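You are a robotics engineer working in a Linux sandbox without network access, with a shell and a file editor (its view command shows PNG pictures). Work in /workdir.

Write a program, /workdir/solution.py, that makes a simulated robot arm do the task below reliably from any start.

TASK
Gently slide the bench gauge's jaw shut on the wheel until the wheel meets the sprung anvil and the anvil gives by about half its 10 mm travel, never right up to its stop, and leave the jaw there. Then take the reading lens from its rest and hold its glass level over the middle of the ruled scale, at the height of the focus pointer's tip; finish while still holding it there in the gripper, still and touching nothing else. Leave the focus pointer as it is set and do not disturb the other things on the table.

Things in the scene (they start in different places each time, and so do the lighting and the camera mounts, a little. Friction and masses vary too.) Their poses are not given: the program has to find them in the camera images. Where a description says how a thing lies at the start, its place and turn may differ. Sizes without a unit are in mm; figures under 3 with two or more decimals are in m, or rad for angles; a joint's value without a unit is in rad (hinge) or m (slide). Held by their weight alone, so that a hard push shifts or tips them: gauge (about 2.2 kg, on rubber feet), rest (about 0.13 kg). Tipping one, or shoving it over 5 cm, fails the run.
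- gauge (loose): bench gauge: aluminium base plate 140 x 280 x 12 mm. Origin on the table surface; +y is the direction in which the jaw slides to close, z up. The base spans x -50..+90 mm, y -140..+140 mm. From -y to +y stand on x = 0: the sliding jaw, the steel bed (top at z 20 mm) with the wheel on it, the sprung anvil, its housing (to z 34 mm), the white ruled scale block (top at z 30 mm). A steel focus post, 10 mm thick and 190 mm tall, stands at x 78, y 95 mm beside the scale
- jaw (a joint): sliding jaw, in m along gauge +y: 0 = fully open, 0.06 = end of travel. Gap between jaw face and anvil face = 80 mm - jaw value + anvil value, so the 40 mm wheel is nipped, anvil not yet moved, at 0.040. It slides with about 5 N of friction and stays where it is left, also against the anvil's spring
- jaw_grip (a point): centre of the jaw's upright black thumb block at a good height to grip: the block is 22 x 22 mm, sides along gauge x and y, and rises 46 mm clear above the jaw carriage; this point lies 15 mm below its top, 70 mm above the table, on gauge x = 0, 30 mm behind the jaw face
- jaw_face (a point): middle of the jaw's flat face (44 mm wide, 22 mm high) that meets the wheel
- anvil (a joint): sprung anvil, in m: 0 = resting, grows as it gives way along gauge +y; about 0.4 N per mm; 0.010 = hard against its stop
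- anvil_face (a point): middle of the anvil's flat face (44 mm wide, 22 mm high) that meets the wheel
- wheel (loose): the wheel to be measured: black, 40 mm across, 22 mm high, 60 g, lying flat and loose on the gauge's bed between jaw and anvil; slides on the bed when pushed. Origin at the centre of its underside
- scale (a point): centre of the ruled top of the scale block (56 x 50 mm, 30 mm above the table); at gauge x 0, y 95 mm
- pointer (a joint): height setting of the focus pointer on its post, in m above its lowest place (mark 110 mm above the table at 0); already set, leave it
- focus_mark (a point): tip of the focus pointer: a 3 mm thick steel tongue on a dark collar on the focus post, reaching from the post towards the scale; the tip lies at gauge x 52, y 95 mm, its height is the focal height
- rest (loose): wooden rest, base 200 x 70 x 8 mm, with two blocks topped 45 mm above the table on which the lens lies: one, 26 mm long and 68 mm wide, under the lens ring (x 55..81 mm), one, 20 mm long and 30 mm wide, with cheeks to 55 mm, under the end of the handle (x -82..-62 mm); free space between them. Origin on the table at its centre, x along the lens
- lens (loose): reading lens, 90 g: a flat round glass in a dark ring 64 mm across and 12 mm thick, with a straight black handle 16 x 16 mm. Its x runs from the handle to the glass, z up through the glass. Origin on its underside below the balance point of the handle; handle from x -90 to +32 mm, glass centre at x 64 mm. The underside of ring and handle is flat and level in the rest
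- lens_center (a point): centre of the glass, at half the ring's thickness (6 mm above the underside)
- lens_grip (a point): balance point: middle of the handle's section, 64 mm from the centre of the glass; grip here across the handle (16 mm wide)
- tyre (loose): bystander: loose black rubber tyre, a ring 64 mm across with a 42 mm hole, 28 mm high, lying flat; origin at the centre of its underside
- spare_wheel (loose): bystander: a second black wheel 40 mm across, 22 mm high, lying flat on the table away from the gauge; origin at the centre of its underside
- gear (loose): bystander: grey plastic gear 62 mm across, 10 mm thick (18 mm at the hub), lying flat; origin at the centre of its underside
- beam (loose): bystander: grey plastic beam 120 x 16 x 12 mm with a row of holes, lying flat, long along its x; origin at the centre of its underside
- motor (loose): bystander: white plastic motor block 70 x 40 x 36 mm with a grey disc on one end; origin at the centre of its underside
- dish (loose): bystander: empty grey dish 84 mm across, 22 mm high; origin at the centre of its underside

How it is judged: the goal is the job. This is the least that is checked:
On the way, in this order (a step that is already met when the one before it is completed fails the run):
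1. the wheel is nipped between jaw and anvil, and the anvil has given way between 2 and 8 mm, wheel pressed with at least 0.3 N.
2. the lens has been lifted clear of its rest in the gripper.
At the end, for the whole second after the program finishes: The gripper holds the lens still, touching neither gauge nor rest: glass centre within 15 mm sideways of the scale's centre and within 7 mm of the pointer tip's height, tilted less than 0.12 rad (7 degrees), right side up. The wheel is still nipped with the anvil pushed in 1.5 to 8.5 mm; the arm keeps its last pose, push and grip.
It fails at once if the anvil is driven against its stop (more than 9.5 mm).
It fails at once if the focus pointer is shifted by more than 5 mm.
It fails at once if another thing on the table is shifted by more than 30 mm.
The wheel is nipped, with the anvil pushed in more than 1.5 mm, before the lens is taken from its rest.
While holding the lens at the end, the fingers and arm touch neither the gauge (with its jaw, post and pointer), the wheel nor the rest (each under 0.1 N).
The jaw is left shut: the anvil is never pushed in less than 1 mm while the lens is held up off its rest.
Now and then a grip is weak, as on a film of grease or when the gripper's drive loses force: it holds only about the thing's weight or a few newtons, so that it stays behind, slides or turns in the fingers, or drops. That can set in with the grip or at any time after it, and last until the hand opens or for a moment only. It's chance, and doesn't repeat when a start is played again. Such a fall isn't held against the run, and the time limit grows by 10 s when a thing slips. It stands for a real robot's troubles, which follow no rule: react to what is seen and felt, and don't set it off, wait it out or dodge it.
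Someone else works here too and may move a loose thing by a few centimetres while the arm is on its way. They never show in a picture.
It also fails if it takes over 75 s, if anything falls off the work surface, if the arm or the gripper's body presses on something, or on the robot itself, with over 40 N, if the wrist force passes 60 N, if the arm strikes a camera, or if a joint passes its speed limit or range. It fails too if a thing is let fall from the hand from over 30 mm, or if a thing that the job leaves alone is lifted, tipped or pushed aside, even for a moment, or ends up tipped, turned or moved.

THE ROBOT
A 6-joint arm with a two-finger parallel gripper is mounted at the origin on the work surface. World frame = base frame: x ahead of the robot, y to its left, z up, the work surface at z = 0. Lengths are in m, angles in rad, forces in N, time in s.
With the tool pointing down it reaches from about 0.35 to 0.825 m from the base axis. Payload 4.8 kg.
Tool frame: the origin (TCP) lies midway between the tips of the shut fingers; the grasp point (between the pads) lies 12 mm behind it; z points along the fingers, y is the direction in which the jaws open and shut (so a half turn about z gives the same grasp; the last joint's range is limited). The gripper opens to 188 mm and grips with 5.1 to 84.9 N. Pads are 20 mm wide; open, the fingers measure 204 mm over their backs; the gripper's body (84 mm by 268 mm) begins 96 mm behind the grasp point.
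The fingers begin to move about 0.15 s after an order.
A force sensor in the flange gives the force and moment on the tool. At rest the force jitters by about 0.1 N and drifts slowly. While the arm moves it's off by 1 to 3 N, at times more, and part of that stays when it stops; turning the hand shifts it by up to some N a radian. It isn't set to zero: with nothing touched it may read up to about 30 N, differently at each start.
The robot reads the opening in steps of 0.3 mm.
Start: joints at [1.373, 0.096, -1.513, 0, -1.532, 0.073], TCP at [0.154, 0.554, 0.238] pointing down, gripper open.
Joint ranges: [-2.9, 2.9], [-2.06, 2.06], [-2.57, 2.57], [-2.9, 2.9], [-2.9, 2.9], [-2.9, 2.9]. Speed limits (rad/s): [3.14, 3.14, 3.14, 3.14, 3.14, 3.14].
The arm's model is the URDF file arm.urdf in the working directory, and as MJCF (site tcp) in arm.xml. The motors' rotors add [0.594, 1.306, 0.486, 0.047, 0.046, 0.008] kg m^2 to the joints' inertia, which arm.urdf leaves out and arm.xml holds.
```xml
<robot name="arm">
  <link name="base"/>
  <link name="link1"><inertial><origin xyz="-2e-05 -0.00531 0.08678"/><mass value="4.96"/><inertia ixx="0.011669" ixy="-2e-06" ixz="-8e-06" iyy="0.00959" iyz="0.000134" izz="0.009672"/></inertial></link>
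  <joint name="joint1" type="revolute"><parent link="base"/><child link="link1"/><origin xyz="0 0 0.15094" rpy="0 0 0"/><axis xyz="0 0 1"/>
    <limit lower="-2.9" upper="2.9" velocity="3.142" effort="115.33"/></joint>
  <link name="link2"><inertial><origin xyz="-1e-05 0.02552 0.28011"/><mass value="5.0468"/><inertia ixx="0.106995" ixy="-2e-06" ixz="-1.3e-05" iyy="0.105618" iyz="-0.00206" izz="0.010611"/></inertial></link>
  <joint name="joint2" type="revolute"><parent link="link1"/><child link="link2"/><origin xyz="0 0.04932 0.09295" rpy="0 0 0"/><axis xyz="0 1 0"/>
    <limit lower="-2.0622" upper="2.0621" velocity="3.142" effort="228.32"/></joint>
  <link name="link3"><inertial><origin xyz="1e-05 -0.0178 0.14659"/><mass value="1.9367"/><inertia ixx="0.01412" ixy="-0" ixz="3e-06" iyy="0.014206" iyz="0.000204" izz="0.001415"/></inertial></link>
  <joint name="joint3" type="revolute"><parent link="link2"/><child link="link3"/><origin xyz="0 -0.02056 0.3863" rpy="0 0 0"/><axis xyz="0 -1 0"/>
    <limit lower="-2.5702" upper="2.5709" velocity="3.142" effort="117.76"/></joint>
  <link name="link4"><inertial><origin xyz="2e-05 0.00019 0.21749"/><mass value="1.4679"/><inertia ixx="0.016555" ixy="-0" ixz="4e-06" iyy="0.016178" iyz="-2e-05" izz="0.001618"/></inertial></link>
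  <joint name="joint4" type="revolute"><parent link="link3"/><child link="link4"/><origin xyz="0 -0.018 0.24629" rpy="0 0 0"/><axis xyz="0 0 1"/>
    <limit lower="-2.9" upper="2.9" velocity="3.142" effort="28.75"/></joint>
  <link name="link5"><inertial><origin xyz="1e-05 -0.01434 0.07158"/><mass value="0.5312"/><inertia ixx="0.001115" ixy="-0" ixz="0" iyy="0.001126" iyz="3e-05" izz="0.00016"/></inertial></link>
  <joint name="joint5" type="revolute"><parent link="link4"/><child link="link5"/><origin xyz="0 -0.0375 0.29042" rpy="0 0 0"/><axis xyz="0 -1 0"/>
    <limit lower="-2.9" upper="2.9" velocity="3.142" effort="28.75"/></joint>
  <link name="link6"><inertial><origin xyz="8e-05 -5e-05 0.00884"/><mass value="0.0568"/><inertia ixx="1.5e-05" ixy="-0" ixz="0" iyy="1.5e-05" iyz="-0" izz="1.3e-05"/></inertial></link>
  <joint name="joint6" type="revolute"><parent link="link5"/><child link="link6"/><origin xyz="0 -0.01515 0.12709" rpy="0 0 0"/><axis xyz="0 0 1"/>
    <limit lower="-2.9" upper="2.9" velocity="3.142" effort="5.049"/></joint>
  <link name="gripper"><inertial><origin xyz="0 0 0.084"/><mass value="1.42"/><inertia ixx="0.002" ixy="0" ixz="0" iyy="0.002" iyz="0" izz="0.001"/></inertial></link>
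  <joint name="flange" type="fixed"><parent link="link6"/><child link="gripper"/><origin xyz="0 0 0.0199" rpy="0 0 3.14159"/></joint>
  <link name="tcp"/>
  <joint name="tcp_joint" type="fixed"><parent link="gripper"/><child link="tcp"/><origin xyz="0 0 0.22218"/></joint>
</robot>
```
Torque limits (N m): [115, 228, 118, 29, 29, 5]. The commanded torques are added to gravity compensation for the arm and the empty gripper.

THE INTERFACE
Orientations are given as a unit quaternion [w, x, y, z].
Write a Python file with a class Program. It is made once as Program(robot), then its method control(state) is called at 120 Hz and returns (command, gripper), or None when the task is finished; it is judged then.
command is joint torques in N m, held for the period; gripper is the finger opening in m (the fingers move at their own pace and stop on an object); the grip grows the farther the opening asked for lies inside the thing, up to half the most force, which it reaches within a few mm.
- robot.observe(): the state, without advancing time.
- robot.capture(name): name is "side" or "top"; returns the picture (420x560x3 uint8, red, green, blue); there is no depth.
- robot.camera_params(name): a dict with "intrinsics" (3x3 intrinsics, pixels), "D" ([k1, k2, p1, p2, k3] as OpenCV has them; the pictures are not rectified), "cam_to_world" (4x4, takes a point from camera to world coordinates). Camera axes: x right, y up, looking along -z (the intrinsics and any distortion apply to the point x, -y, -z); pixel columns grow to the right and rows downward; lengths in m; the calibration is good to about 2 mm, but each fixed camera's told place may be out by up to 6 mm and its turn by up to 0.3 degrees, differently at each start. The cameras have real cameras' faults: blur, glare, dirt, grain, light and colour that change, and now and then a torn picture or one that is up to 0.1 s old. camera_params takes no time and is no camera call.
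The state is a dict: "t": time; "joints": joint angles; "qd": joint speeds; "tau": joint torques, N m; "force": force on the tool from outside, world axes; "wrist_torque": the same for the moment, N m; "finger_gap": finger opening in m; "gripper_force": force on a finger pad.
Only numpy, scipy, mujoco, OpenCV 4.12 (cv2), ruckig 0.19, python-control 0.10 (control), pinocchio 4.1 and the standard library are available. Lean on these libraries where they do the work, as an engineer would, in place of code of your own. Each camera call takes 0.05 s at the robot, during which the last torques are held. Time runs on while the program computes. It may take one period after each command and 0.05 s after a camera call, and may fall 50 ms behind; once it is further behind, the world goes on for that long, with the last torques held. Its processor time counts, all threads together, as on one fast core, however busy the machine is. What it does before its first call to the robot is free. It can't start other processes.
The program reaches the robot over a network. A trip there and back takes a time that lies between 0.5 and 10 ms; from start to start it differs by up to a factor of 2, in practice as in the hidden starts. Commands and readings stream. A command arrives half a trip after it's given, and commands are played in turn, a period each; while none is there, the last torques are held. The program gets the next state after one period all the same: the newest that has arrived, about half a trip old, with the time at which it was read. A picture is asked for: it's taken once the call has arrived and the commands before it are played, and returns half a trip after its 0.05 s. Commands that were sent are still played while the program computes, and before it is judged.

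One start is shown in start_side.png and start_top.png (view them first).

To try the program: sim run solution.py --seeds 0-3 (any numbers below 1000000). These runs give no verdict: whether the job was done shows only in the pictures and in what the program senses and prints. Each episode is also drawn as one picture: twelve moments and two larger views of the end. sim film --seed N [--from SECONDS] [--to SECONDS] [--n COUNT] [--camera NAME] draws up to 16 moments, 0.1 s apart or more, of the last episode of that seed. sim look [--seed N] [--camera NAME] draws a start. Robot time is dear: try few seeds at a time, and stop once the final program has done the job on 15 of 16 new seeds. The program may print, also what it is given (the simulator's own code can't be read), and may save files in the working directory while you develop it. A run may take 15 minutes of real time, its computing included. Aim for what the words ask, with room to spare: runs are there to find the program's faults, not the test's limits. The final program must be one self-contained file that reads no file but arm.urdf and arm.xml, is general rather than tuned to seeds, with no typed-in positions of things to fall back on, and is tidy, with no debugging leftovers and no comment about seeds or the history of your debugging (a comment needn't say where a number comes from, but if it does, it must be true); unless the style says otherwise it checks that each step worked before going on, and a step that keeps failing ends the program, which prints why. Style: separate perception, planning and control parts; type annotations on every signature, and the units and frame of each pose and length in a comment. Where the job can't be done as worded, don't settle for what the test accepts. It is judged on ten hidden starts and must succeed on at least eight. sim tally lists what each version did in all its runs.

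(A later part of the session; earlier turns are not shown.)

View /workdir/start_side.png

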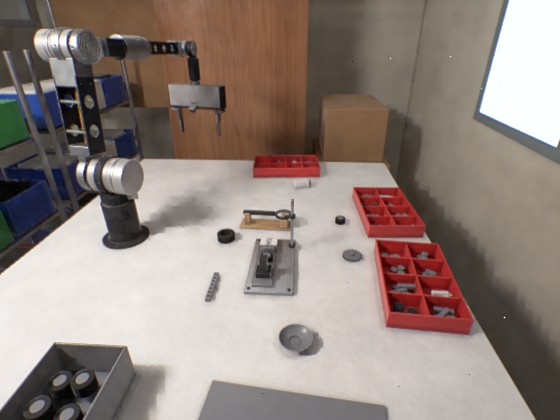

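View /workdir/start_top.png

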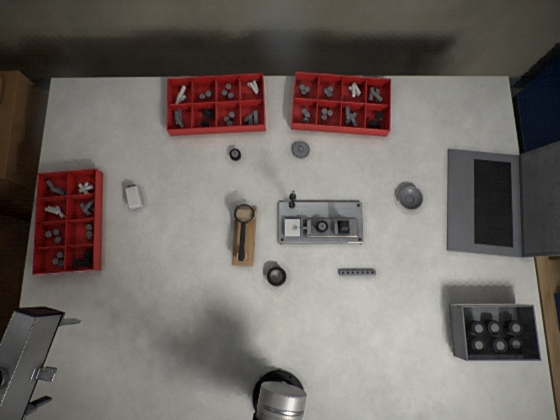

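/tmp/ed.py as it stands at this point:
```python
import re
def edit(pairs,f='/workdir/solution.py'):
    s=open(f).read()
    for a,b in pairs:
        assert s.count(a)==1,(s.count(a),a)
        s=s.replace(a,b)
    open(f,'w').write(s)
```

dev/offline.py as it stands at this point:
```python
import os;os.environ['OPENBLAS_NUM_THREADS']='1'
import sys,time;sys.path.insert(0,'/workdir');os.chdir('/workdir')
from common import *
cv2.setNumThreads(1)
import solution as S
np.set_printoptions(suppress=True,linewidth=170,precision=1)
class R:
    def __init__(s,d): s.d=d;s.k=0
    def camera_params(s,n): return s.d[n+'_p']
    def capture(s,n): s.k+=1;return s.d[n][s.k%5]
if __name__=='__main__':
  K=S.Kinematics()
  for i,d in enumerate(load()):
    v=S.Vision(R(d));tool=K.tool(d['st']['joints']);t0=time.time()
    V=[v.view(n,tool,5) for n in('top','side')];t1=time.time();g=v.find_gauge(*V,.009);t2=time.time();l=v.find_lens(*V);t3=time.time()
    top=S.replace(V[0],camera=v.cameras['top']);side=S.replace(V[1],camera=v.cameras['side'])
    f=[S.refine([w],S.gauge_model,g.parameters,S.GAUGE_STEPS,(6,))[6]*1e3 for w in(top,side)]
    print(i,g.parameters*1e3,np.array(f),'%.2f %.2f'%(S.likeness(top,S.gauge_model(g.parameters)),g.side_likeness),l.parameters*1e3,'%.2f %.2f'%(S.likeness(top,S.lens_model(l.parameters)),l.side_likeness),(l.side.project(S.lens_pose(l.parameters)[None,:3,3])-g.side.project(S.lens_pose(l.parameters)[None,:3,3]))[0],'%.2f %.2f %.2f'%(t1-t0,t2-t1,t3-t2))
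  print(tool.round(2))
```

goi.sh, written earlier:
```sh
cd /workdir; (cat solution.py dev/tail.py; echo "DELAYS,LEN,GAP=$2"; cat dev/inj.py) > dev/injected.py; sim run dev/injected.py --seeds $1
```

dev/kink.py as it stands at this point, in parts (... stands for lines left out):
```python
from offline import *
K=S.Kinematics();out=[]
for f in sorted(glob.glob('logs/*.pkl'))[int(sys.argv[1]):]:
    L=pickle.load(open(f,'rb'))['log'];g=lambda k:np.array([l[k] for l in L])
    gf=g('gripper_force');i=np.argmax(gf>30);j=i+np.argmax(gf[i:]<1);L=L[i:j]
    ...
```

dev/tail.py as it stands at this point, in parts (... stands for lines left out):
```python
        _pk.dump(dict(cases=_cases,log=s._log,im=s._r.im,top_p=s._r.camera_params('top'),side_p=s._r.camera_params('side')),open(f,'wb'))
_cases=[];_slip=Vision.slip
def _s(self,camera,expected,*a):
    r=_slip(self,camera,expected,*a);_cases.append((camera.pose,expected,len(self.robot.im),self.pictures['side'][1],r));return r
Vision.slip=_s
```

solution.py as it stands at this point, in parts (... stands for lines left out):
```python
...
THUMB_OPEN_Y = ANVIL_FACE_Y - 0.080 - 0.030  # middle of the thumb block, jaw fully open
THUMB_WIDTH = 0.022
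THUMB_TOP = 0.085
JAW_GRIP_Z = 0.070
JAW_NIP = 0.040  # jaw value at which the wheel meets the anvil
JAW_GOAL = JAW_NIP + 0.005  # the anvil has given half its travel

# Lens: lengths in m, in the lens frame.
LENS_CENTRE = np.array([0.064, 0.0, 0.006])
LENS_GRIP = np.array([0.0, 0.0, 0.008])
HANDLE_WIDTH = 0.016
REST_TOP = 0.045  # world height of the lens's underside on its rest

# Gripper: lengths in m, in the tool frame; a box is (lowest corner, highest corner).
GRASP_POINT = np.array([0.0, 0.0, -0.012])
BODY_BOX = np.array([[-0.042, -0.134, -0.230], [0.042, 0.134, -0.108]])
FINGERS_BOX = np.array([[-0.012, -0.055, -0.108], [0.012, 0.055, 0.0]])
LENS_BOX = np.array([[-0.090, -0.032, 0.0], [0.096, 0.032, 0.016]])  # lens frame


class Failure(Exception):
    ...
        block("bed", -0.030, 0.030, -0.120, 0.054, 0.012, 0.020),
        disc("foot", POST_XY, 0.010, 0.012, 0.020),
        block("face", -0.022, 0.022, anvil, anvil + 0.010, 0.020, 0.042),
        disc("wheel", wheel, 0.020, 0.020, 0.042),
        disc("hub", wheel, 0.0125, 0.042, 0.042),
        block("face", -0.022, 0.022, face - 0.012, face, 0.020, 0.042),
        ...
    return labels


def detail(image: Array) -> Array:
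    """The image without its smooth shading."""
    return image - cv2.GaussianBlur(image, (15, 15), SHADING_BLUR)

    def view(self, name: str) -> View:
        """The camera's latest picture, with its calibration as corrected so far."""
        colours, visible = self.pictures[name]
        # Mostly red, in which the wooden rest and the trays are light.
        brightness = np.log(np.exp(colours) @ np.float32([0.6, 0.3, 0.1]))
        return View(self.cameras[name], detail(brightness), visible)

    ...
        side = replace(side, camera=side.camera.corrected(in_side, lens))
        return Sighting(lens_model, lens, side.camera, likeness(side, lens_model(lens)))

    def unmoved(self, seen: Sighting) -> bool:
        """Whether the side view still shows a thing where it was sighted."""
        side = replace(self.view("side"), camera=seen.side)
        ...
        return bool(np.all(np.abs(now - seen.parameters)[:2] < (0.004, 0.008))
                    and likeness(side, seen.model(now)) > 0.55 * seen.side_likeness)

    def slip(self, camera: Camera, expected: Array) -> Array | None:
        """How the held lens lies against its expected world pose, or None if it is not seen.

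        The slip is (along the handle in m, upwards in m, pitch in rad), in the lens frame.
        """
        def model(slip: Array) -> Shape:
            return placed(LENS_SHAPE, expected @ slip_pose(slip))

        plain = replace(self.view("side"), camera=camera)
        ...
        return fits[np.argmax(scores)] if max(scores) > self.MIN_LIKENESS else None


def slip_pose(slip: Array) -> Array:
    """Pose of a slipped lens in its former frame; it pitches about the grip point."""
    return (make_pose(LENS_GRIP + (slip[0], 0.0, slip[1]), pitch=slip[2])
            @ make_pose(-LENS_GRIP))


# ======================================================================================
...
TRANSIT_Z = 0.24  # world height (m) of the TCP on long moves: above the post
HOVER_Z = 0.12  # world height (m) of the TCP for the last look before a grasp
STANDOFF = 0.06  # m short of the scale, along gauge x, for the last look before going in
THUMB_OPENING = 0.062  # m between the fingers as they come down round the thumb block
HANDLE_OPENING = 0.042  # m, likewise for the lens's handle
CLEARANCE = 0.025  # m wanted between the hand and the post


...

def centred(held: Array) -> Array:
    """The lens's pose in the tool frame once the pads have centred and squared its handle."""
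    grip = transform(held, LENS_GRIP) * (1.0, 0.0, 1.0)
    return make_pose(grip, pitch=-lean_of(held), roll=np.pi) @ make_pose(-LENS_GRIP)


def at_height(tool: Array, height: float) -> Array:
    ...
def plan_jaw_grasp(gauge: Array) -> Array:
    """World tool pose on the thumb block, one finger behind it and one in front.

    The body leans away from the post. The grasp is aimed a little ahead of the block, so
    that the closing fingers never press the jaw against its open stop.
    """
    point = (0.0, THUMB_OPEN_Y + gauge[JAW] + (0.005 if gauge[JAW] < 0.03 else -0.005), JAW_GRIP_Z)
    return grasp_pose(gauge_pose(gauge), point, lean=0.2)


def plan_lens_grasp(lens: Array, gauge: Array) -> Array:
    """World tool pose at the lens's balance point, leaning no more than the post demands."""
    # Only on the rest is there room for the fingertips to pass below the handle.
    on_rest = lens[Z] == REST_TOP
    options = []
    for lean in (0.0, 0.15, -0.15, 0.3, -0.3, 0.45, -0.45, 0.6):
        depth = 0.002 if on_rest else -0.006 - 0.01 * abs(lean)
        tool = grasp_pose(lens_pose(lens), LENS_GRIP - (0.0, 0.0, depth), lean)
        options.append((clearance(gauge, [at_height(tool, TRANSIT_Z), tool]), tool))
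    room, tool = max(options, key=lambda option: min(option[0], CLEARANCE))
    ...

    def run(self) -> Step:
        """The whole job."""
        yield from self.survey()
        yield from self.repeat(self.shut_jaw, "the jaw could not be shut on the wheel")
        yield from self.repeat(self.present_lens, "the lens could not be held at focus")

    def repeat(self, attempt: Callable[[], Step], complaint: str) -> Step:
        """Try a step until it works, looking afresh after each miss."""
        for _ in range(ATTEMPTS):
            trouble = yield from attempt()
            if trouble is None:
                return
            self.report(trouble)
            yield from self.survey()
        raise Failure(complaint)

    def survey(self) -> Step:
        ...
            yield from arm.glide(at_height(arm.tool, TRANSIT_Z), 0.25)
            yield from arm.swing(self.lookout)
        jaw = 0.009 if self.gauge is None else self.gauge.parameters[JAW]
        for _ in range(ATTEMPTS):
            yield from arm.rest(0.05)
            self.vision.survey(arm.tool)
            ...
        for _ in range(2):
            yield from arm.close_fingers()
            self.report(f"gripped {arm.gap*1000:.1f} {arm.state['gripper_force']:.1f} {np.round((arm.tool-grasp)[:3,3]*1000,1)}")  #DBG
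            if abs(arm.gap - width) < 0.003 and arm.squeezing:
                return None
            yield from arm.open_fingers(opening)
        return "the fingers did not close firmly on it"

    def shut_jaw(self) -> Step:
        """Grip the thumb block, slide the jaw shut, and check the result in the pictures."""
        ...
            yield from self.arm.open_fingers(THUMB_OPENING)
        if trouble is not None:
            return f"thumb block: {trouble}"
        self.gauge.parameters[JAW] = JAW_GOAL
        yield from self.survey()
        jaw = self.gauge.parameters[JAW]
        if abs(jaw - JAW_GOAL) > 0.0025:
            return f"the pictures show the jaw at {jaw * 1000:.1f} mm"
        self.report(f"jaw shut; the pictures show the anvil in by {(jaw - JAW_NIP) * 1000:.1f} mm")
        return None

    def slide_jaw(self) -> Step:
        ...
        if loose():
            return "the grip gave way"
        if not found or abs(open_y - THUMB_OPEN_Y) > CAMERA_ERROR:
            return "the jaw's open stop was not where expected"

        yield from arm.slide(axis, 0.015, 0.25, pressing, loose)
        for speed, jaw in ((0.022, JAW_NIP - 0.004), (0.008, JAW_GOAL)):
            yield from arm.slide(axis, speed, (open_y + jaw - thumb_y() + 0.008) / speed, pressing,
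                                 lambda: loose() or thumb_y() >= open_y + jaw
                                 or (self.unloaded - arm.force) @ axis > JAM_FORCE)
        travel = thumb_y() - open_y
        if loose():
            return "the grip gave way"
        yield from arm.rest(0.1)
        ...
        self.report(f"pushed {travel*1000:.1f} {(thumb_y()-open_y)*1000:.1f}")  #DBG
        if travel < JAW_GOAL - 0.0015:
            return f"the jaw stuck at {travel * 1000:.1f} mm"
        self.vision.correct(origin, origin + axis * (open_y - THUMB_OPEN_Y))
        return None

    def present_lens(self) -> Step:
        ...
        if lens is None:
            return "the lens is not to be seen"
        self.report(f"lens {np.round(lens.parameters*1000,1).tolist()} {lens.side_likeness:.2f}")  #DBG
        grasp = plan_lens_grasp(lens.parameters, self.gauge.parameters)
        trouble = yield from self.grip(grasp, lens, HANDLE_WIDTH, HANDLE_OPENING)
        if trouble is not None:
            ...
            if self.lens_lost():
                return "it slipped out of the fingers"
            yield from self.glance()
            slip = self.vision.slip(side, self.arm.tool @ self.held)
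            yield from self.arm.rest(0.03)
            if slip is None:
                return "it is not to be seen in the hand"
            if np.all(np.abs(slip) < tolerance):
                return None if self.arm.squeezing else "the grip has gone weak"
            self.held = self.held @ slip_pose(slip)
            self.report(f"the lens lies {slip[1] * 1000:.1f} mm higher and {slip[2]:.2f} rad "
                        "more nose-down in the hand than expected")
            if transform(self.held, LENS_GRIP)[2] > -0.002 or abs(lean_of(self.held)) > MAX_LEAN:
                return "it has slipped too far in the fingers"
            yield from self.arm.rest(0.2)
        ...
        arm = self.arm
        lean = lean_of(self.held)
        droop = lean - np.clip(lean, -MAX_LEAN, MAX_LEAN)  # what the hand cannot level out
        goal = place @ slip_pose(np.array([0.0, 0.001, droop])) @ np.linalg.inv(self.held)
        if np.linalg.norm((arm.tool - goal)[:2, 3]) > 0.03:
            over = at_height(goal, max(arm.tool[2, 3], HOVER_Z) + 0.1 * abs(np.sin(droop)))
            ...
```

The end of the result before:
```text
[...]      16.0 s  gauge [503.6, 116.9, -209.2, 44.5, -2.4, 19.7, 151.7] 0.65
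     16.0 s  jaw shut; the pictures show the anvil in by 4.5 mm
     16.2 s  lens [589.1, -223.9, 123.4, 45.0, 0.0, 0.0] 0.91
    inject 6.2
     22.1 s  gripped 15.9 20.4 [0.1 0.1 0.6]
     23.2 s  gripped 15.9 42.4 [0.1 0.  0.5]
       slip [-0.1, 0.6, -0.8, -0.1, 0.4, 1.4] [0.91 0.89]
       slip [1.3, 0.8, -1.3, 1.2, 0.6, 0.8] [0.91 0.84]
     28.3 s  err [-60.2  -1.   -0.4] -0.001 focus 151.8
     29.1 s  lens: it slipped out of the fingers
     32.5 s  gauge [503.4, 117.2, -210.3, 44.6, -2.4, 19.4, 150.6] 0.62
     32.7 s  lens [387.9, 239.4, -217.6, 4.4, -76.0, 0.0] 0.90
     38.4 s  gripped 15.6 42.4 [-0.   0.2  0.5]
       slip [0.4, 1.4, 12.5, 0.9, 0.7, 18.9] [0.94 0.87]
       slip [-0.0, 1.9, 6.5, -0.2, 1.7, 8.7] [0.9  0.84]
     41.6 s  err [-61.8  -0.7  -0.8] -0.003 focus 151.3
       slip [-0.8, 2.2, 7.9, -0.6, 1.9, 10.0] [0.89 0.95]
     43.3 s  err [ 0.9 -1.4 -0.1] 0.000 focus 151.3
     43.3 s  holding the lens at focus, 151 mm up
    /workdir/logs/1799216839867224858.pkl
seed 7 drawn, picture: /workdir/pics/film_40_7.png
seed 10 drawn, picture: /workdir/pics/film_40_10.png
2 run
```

View /workdir/pics/film_38_3.png

View /workdir/pics/film_40_10.png

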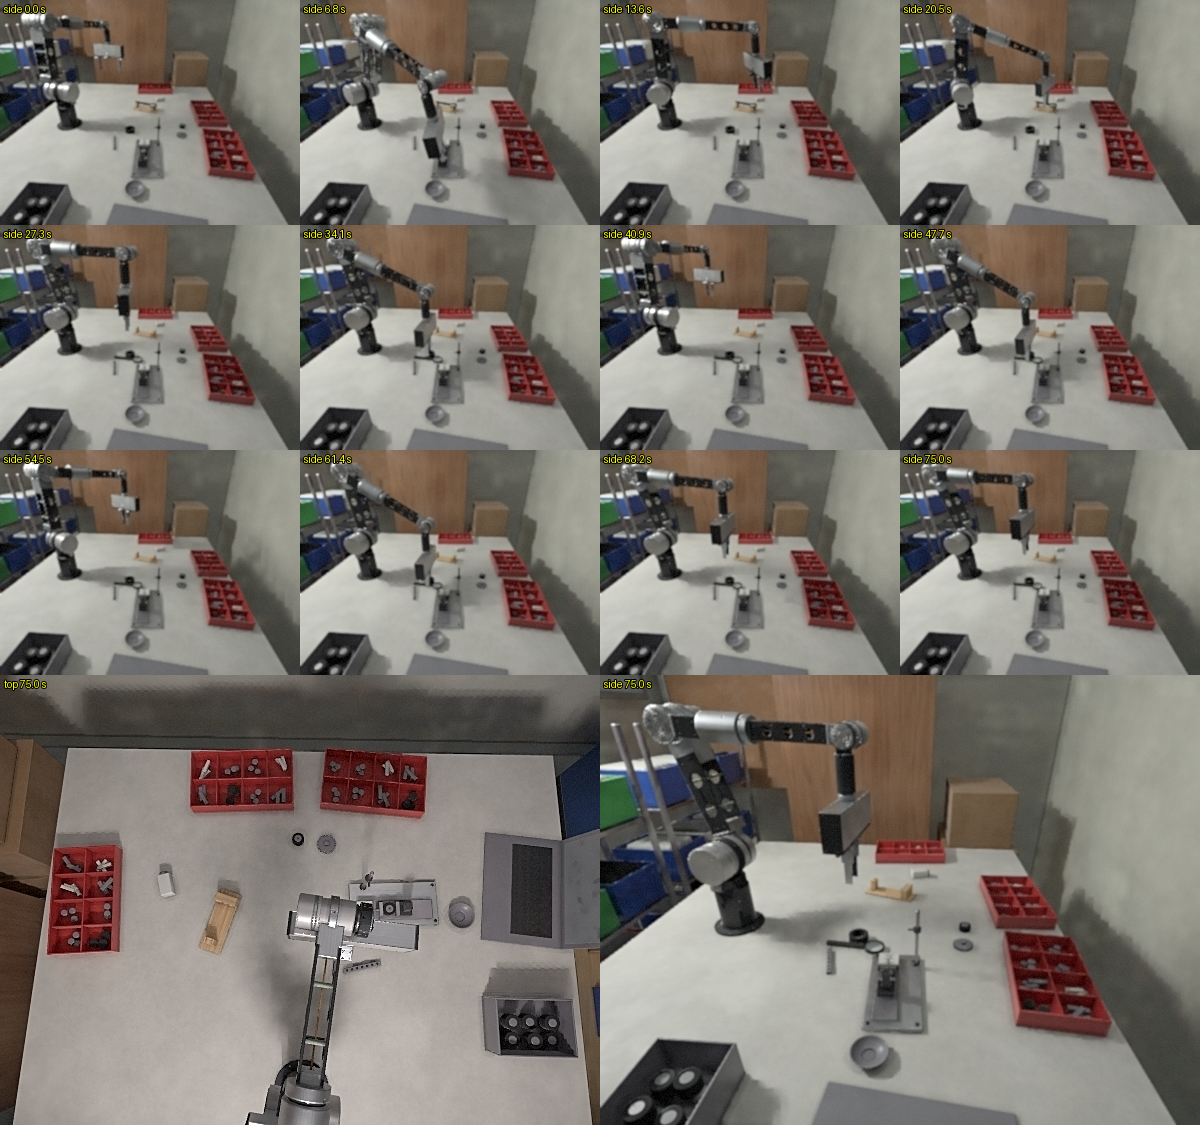

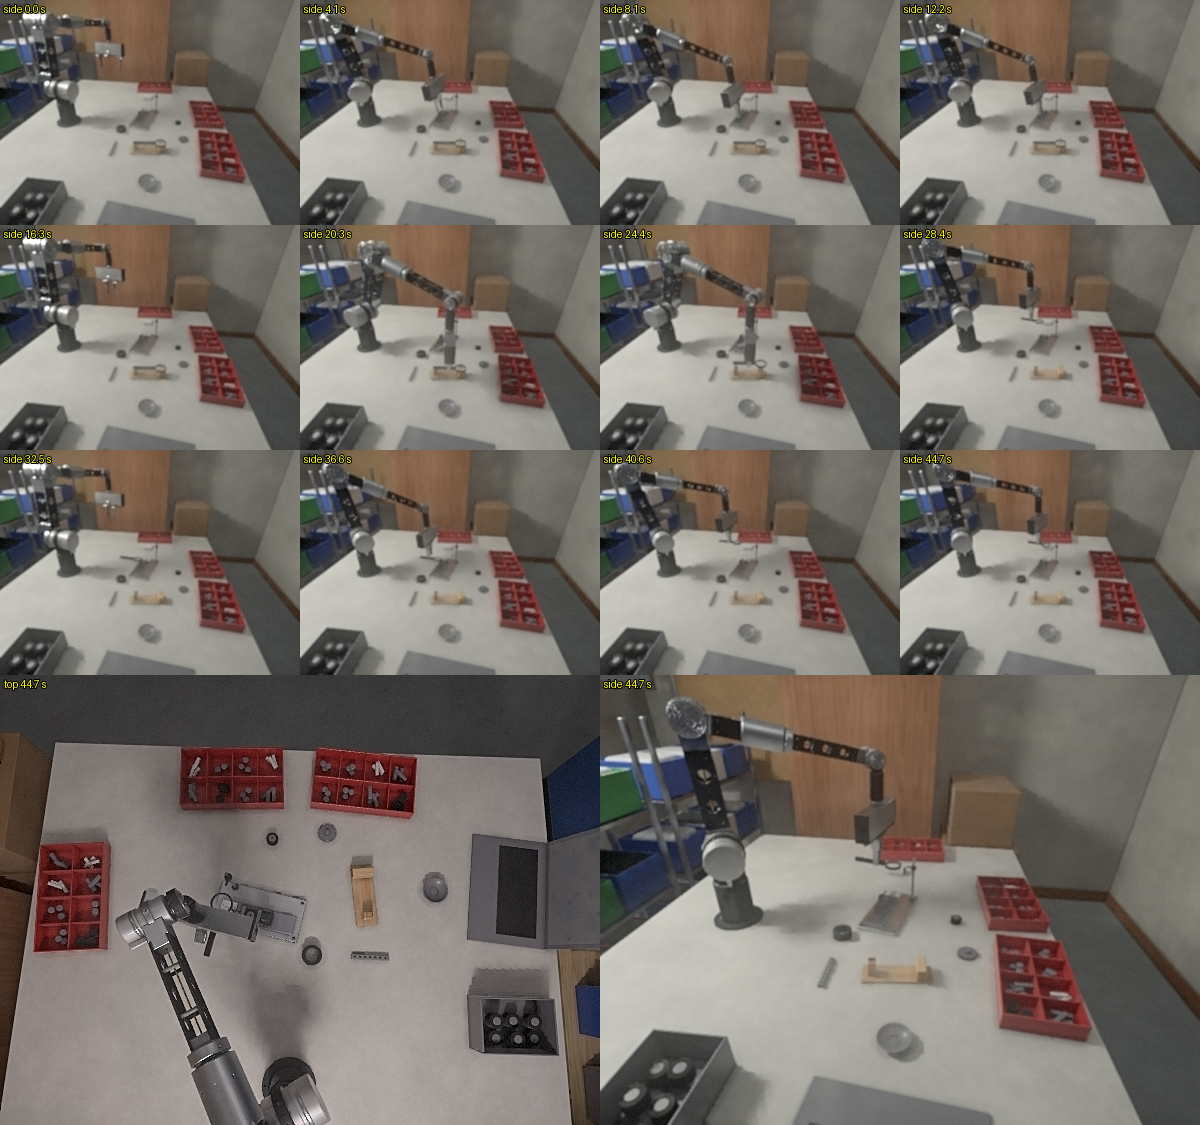

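```bash
cd /workdir; cat > /tmp/e6.py <<'E'
from ed import edit
edit([
('''        colours, visible = self.pictures[name]
        # Mostly red, in which the wooden rest and the trays are light.
        brightness = np.log(np.exp(colours) @ np.float32([0.6, 0.3, 0.1]))
        return View(self.cameras[name], detail(brightness), visible)
''','''        colours, visible = self.pictures[name]
        return View(self.cameras[name], detail(brightness(colours)), visible)
'''),
('''def detail(image''','''def brightness(colours: Array) -> Array:
    """Log brightness from log RGB; mostly red, in which the rest and the trays are light."""
    return np.log(np.exp(colours) @ np.float32([0.6, 0.3, 0.1]))


def detail(image'''),
('''    def unmoved(self''','''    def clutter(self, lens: Array, along: float) -> float:
        """How much darker than the table it is where fingers would go beside the handle.

        `along` is the place on the handle (m, lens x); the result is a log brightness.
        """
        image = brightness(self.pictures["top"][0])

        def sample(xs: Array, ys: Array) -> Array:
            """Brightness on a grid (m) in the lens frame, at the height of the handle's top."""
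            points = transform(lens_pose(lens), list(itertools.product(xs, ys, [HANDLE_WIDTH])))
            pixels = self.cameras["top"].project(points).astype(np.float32)
            return cv2.remap(image, pixels[None], None, cv2.INTER_LINEAR)

        table = np.percentile(sample(*[np.linspace(-0.1, 0.1, 15)] * 2), 70)
        across = np.linspace(0.016, HANDLE_OPENING / 2 + 0.012, 6)
        beside = sample(along + np.linspace(-0.013, 0.013, 7), np.r_[-across, across])
        return float(table - np.percentile(beside, 5))

    def unmoved(self'''),
("def slip(self, camera: Camera, expected: Array)","def slip(self, camera: Camera, tool: Array, held: Array)"),
('''        """How the held lens lies against its expected world pose, or None if it is not seen.

        The slip is (along the handle in m, upwards in m, pitch in rad), in the lens frame.
''','''        """How the lens has slipped from `held`, its pose in the tool frame; None if unseen.

        `tool` is a world pose. The slip is (along the handle in m, upwards in m, pitch in rad).
'''),
("expected @ slip_pose(slip))","tool @ slipped(held, slip))"),
('''def slip_pose(slip: Array) -> Array:
    """Pose of a slipped lens in its former frame; it pitches about the grip point."""
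    return (make_pose(LENS_GRIP + (slip[0], 0.0, slip[1]), pitch=slip[2])
            @ make_pose(-LENS_GRIP))
''','''def pinch_point(held: Array) -> Array:
    """The point (m, lens frame) of the handle's axis between the pads; `held` is in the tool frame."""
    return LENS_GRIP + (transform(np.linalg.inv(held), GRASP_POINT)[0], 0.0, 0.0)


def slipped(held: Array, slip: Sequence[float]) -> Array:
    """The lens's pose in the tool frame after a slip (m along, m up, rad about the pinch point)."""
    pivot = pinch_point(held)
    return held @ make_pose(pivot + (slip[0], 0.0, slip[1]), pitch=slip[2]) @ make_pose(-pivot)
'''),
("self.vision.slip(side, self.arm.tool @ self.held)","self.vision.slip(side, self.arm.tool, self.held)"),
("self.held = self.held @ slip_pose(slip)","self.held = slipped(self.held, slip)"),
('''            if transform(self.held, LENS_GRIP)[2] > -0.002 or abs''','''            depth = -transform(self.held, pinch_point(self.held))[2]  # behind the fingertips
            if depth < 0.002 or abs'''),
("goal = place @ slip_pose(np.array([0.0, 0.001, droop])) @ np.linalg.inv(self.held)","goal = place @ np.linalg.inv(slipped(self.held, (0.0, -0.001, -droop)))"),
('''    grip = transform(held, LENS_GRIP) * (1.0, 0.0, 1.0)
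    return make_pose(grip, pitch=-lean_of(held), roll=np.pi) @ make_pose(-LENS_GRIP)
''','''    pivot = pinch_point(held)
    middle = transform(held, pivot) * (1.0, 0.0, 1.0)
    return make_pose(middle, pitch=-lean_of(held), roll=np.pi) @ make_pose(-pivot)
'''),
('''def plan_lens_grasp(lens: Array, gauge: Array) -> Array:
    """World tool pose at the lens's balance point, leaning no more than the post demands."""
    # Only on the rest is there room for the fingertips to pass below the handle.
    on_rest = lens[Z] == REST_TOP
    options = []
''','''def plan_lens_grasp(lens: Array, gauge: Array, clutter: Callable[[Array, float], float]) -> Array:
    """World tool pose on the lens's handle, leaning no more than the post demands.

    On the rest that is the balance point, with the fingertips below the handle. A fallen
    lens is gripped less deeply, as near that point as the things beside it allow.
    """
    on_rest = lens[Z] == REST_TOP
    along = 0.0 if on_rest else min(
        np.arange(-0.06, 0.02, 0.015), key=lambda x: max(clutter(lens, x), 0.35) + 3.0 * abs(x))
    options = []
'''),
("LENS_GRIP - (0.0, 0.0, depth)","LENS_GRIP + (along, 0.0, -depth)"),
("plan_lens_grasp(lens.parameters, self.gauge.parameters)","plan_lens_grasp(lens.parameters, self.gauge.parameters, self.vision.clutter)"),
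("THUMB_OPENING = 0.062  # m between the fingers as they come down round the thumb block\nHANDLE_OPENING = 0.042  # m, likewise for the lens's handle\n",""),
("LENS_BOX = np.array([[-0.090, -0.032, 0.0], [0.096, 0.032, 0.016]])  # lens frame\n","THUMB_OPENING = 0.062  # between the fingers as they come down round the thumb block\nHANDLE_OPENING = 0.040  # likewise for the lens's handle\n"),
("HANDLE_WIDTH = 0.016\n","LENS_BOX = np.array([[-0.090, -0.032, 0.0], [0.096, 0.032, 0.016]])  # lowest, highest corner\nHANDLE_WIDTH = 0.016\n"),
('''            if abs(arm.gap - width) < 0.003 and arm.squeezing:
                return None
            yield from arm.open_fingers(opening)
        return "the fingers did not close firmly on it"
''','''            on_target = abs(arm.gap - width) < 0.003
            if on_target and arm.squeezing:
                return None
            yield from arm.open_fingers(opening)
            if not on_target:
                return "the fingers did not close on it alone"
            self.report("the grip is weak")
        return "the grip stays weak"
'''),
('''    The body leans away from the post. The grasp is aimed a little ahead of the block, so
    that the closing fingers never press the jaw against its open stop.
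    """
    point = (0.0, THUMB_OPEN_Y + gauge[JAW] + (0.005 if gauge[JAW] < 0.03 else -0.005), JAW_GRIP_Z)
''','''    The body leans away from the post. The grasp is aimed a little towards the middle of the
    jaw's travel, so that the closing fingers press it against neither its stop nor the anvil.
    """
    aim = 0.005 if gauge[JAW] < 0.025 else -0.007
    point = (0.0, THUMB_OPEN_Y + gauge[JAW] + aim, JAW_GRIP_Z)
'''),
("        self.vision.correct(origin, origin + axis * (open_y - THUMB_OPEN_Y))\n",""),
('''was not where expected"

''','''was not where expected"
        self.vision.correct(origin, origin + axis * (open_y - THUMB_OPEN_Y))

'''),
("        travel = thumb_y() - open_y\n","        travel = self.gauge.parameters[JAW] = thumb_y() - open_y\n"),
('''        self.gauge.parameters[JAW] = JAW_GOAL
        yield from self.survey()
        jaw = self.gauge.parameters[JAW]
''','''        yield from self.survey()
        jaw, wheel_x, wheel_y = self.gauge.parameters[[JAW, WHEEL_X, WHEEL_Y]]
'''),
('''        self.report(f"jaw shut; the pictures show the anvil in by {(jaw - JAW_NIP) * 1000:.1f} mm")
''','''        give = jaw - JAW_NIP
        if abs(wheel_x) > 0.02 or abs(wheel_y + WHEEL_RADIUS - ANVIL_FACE_Y - give) > 0.004:
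            return "the pictures do not show the wheel between jaw and anvil"
        self.report(f"jaw shut; by the pictures the anvil has given {give * 1000:.1f} mm")
'''),
("JAW_GRIP_Z = 0.070\n","WHEEL_RADIUS = 0.020\nJAW_GRIP_Z = 0.070\n"),
("wheel, 0.020, 0.020, 0.042","wheel, WHEEL_RADIUS, 0.020, 0.042"),
('''0.22)
        for _ in range(ATTEMPTS):''','''0.22)
        for _ in range(8):'''),
])
E
PYTHONPATH=/tmp python /tmp/e6.py; sed -i 's/camera.pose,expected,len/camera.pose,expected@a[0],len/' dev/tail.py
cat > dev/rob.py <<'E'
from offline import *
from multiprocessing import Pool
K=S.Kinematics()
def run(f):
    d=pickle.load(open(f,'rb'));tool=K.tool(d['log'][0]['joints']);o=[]
    tops=[a for t,n,a in d['im'] if n=='top'];sides=[a for t,n,a in d['im'] if n=='side']
    for (a,b),j in(((0,0),.045),((5,8),.009)):
        v=S.Vision(R(dict(d,top=tops[a:a+5],side=sides[b:b+5])));v.survey(tool);g=v.find_gauge(j);o.append(g.parameters*1e3)
    l=v.find_lens()
    # sighting displaced: is a move noticed?
    v.take('side',tool,3);miss=0;n=0
    for s in(g,l):
        for r in(.015,.03,.05):
            for a in np.arange(8)*np.pi/4:
                p=s.parameters.copy();p[:2]+=r*np.array([np.cos(a),np.sin(a)]);miss+=v.unmoved(S.replace(s,parameters=p));n+=1
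    return np.r_[o[0][:4],o[1][:4]],miss,n
S.print=lambda *a:0
for r in Pool(4).map(run,sorted(glob.glob('logs/*.pkl'))[6:]): print(*r)
E
python dev/rob.py
F='unmoved|gripped 21|stop True|pushed|drawn'; bash dev/goi.sh 3,8 "[3.8],.3,.019" | grep -Ev "$F"; bash dev/goi.sh 7,9 "[5.1],.3,.019" | grep -Ev "$F"
```

```text
seed 3: stopped at 75.00 s: out of time (75.0 s, 2.88 s of it while the program computed)
  peaks (forces smoothed over 0.04 s; joint_speed as a share of its limit): {'wrist_N': 22.11, 'joint_speed': 0.48}
  printed:
      0.9 s  gauge [542.9, -287.6, 51.1, 0.0, 0.1, 4.5, 128.3] 0.72
     15.6 s  gauge [542.8, -283.4, 53.2, 44.4, 0.4, 20.8, 129.3] 0.72
     15.6 s  jaw shut; by the pictures the anvil has given 4.4 mm
     15.8 s  lens [500.1, 272.3, -313.9, 45.0, 0.0, 0.0] 0.89
    inject 3.8
     21.1 s  gripped 15.9 42.4 [-0.4  0.1  0.6]
       slip [2.0, 1.8, 8.3, 1.9, 1.1, 6.7] [0.9  0.83]
     25.7 s  lens: it slipped out of the fingers
     29.5 s  gauge [542.8, -283.5, 53.7, 44.6, 0.3, 20.8, 129.4] 0.68
     29.6 s  lens [420.9, -95.0, -207.6, 0.0, 0.0, 0.0] 0.72
     35.9 s  gripped 15.6 42.4 [0.3 0.3 0.4]
       slip [-0.8, 1.9, 22.0, 0.7, 2.7, 36.6] [0.53 0.55]
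       slip [1.2, -1.6, -1304.3, 1.3, -4.4, -1301.4] [0.6 0.6]
     39.4 s  the lens lies -1.6 mm higher and -1.30 rad more nose-down in the hand than expected
     45.0 s  lens: it has slipped too far in the fingers
     49.2 s  gauge [542.8, -283.5, 54.3, 44.6, 0.4, 20.9, 129.4] 0.68
     49.5 s  lens [424.6, -93.3, -191.8, 0.0, 0.0, 0.0] 0.77
     55.7 s  gripped 15.6 42.3 [0.3 0.3 0.4]
       slip [-0.8, 2.2, 22.0, -0.3, 2.0, 28.5] [0.66 0.69]
       slip [-8.3, -0.0, -1557.2, -0.2, -4.6, -1395.5] [0.69 0.57]
     59.2 s  the lens lies -0.0 mm higher and -1.56 rad more nose-down in the hand than expected
     64.9 s  lens: it has slipped too far in the fingers
     69.2 s  gauge [542.8, -283.5, 54.6, 44.5, 0.3, 20.9, 129.4] 0.69
     69.5 s  lens [436.0, -93.6, -187.9, 0.0, 0.0, 0.0] 0.78
seed 8: ran (42.73 s, 2.03 s of it while the program computed)
  peaks (forces smoothed over 0.04 s; joint_speed as a share of its limit): {'wrist_N': 21.58, 'joint_speed': 0.46}
  printed:
      0.9 s  gauge [548.4, 216.6, 173.6, 8.8, -2.7, 0.5, 125.1] 0.64
     14.8 s  gauge [547.6, 221.7, 174.7, 45.9, -2.9, 21.2, 125.7] 0.64
     14.8 s  jaw shut; by the pictures the anvil has given 5.9 mm
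     15.1 s  lens [492.9, -172.8, -152.6, 45.0, 0.0, 0.0] 0.89
    inject 3.8
     20.9 s  gripped 15.9 42.4 [ 0.5 -0.1  0.6]
       slip [0.7, 0.5, -0.1, 1.1, 0.9, 9.8] [0.92 0.8 ]
     25.6 s  lens: it slipped out of the fingers
     28.9 s  gauge [547.7, 221.8, 175.5, 45.9, -3.1, 21.1, 125.3] 0.61
     29.1 s  lens [416.8, 232.7, 86.4, 6.0, -77.9, 0.0] 0.92
     34.8 s  gripped 15.9 4.3 [-0.1  0.3  0.5]
     35.1 s  the grip is weak
     35.9 s  gripped 15.6 42.4 [-0.1  0.3  0.5]
       slip [1.1, 2.2, 7.9, 1.4, 1.1, 12.0] [0.9  0.87]
       slip [-0.1, 3.6, 11.0, -0.4, 3.5, 5.2] [0.87 0.85]
     39.1 s  the lens lies 3.6 mm higher and 0.01 rad more nose-down in the hand than expected
       slip [0.1, -0.3, -0.8, -0.1, -0.4, -9.4] [0.88 0.86]
     39.8 s  err [-61.7   2.3   2.9] -0.012 focus 125.3
       slip [-0.0, -0.4, -5.3, -0.2, -0.5, -5.5] [0.89 0.85]
     41.3 s  err [-2.1  2.3 -0.1] -0.002 focus 125.3
     41.3 s  holding the lens at focus, 125 mm up
    /workdir/logs/1799217008378414562.pkl
2 run
seed 7: ran (48.98 s, 2.43 s of it while the program computed)
  peaks (forces smoothed over 0.04 s; joint_speed as a share of its limit): {'wrist_N': 20.43, 'joint_speed': 0.48}
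  printed:
      0.8 s  gauge [522.4, -153.5, -157.6, 6.1, -2.9, 1.6, 125.0] 0.70
     15.7 s  gauge [522.7, -152.4, -156.8, 44.2, -2.0, 20.6, 125.2] 0.71
     15.7 s  jaw shut; by the pictures the anvil has given 4.2 mm
     15.9 s  lens [548.2, 173.2, -41.9, 45.0, 0.0, 0.0] 0.88
    inject 5.1
     21.3 s  gripped 15.9 42.4 [0.1 0.3 0.6]
       slip [0.6, 0.6, 2.9, 0.9, -0.0, 3.0] [0.91 0.85]
       slip [-0.2, -0.3, -4.2, -0.2, -0.3, -4.6] [0.92 0.9 ]
     25.2 s  err [-59.6   0.8   0.2] 0.001 focus 125.3
       slip [1.2, 0.2, -1389.5, 0.3, -0.2, -1398.7] [0.23 0.25]
     27.4 s  lens: it is not to be seen in the hand
     31.0 s  gauge [522.8, -152.0, -159.8, 43.7, -2.1, 20.4, 124.9] 0.57
     31.3 s  lens [320.6, -219.9, 1228.7, 0.0, 0.0, 0.0] 0.57
     37.8 s  gripped 15.6 42.4 [0.2 0.2 0.4]
       slip [2.3, 4.2, -52.7, 0.7, 2.8, -13.1] [0.77 0.74]
       slip [-2.4, -0.9, -43.2, -2.8, -2.2, -27.0] [0.45 0.45]
     42.6 s  the lens lies -0.9 mm higher and -0.04 rad more nose-down in the hand than expected
       slip [-0.0, -0.1, 1.3, -0.3, -1.1, 12.2] [0.45 0.45]
     43.2 s  err [-63.1   1.4   1.6] 0.042 focus 125.1
       slip [0.6, 3.3, -45.3, 0.5, -0.6, 20.2] [0.57 0.54]
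     44.6 s  the lens lies 3.3 mm higher and -0.05 rad more nose-down in the hand than expected
       slip [0.2, 0.3, -3.7, -1.9, -3.9, 69.4] [0.57 0.53]
     45.3 s  err [ 0.8 -0.4  6.2] 0.046 focus 125.1
       slip [0.1, 1.9, -29.0, -1.3, -2.3, 37.6] [0.51 0.52]
     46.1 s  the lens lies -2.3 mm higher and 0.04 rad more nose-down in the hand than expected
       slip [1.4, -2.2, 34.6, 0.2, 0.0, 2.3] [0.4  0.51]
     46.7 s  err [-1.4  2.4 -4.5] -0.036 focus 125.1
       slip [0.8, 2.1, -37.0, 0.7, -1.5, 26.0] [0.56 0.56]
     47.5 s  err [-0.2  1.2 -0. ] -0.001 focus 125.1
     47.5 s  holding the lens at focus, 125 mm up
    /workdir/logs/1799217111385572651.pkl
seed 9: ran (43.97 s, 1.77 s of it while the program computed)
  peaks (forces smoothed over 0.04 s; joint_speed as a share of its limit): {'wrist_N': 22.15, 'joint_speed': 0.48}
  printed:
      1.0 s  gauge [528.8, -251.9, 163.7, 5.9, -5.6, -2.2, 135.9] 0.69
     16.1 s  gauge [529.1, -253.2, 162.0, 44.3, -5.6, 20.7, 136.1] 0.68
     16.1 s  jaw shut; by the pictures the anvil has given 4.3 mm
     16.2 s  lens [649.1, 82.3, -203.7, 45.0, 0.0, 0.0] 0.91
    inject 5.1
     21.8 s  gripped 15.9 42.4 [0.1 0.2 0.6]
       slip [0.4, 0.6, 5.7, 0.6, -0.4, 8.2] [0.93 0.89]
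       slip [0.3, 0.7, -10.6, 0.4, 0.4, -4.4] [0.86 0.7 ]
     26.9 s  err [-58.9   1.3   0.2] -0.000 focus 136.1
     27.7 s  lens: it slipped out of the fingers
     31.6 s  gauge [529.1, -253.2, 162.2, 44.2, -5.7, 20.6, 136.3] 0.67
     31.8 s  lens [378.4, -171.3, 28.5, 12.4, -4.4, 0.0] 0.87
     38.0 s  gripped 15.6 42.4 [0.2 0.3 0.5]
       slip [-0.4, 0.8, 8.1, -0.1, 0.2, 5.7] [0.91 0.88]
       slip [-0.3, -0.2, -5.1, -0.0, -0.3, -0.9] [0.85 0.73]
     41.1 s  err [-60.1   0.   -0. ] 0.001 focus 136.4
       slip [-0.7, -0.1, -1.4, -0.7, -0.1, -1.5] [0.94 0.95]
     42.6 s  err [0.  0.3 0. ] 0.001 focus 136.4
     42.6 s  holding the lens at focus, 136 mm up
    /workdir/logs/1799217101610455922.pkl
2 run
multiprocessing.pool.RemoteTraceback: 
"""
Traceback (most recent call last):
  File "/workdir/dev/rob.py", line 8, in run
    v=S.Vision(R(dict(d,top=tops[a:a+5],side=sides[b:b+5])));v.survey(tool);g=v.find_gauge(j);o.append(g.parameters*1e3)
                                                                                                       ^^^^^^^^^^^^
AttributeError: 'NoneType' object has no attribute 'parameters'
"""

The above exception was the direct cause of the following exception:

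Traceback (most recent call last):
  File "/workdir/dev/rob.py", line 18, in <module>
    for r in Pool(4).map(run,sorted(glob.glob('logs/*.pkl'))[6:]): print(*r)
             ~~~~~~~~~~~^^^^^^^^^^^^^^^^^^^^^^^^^^^^^^^^^^^^^^^^^
AttributeError: 'NoneType' object has no attribute 'parameters'
```

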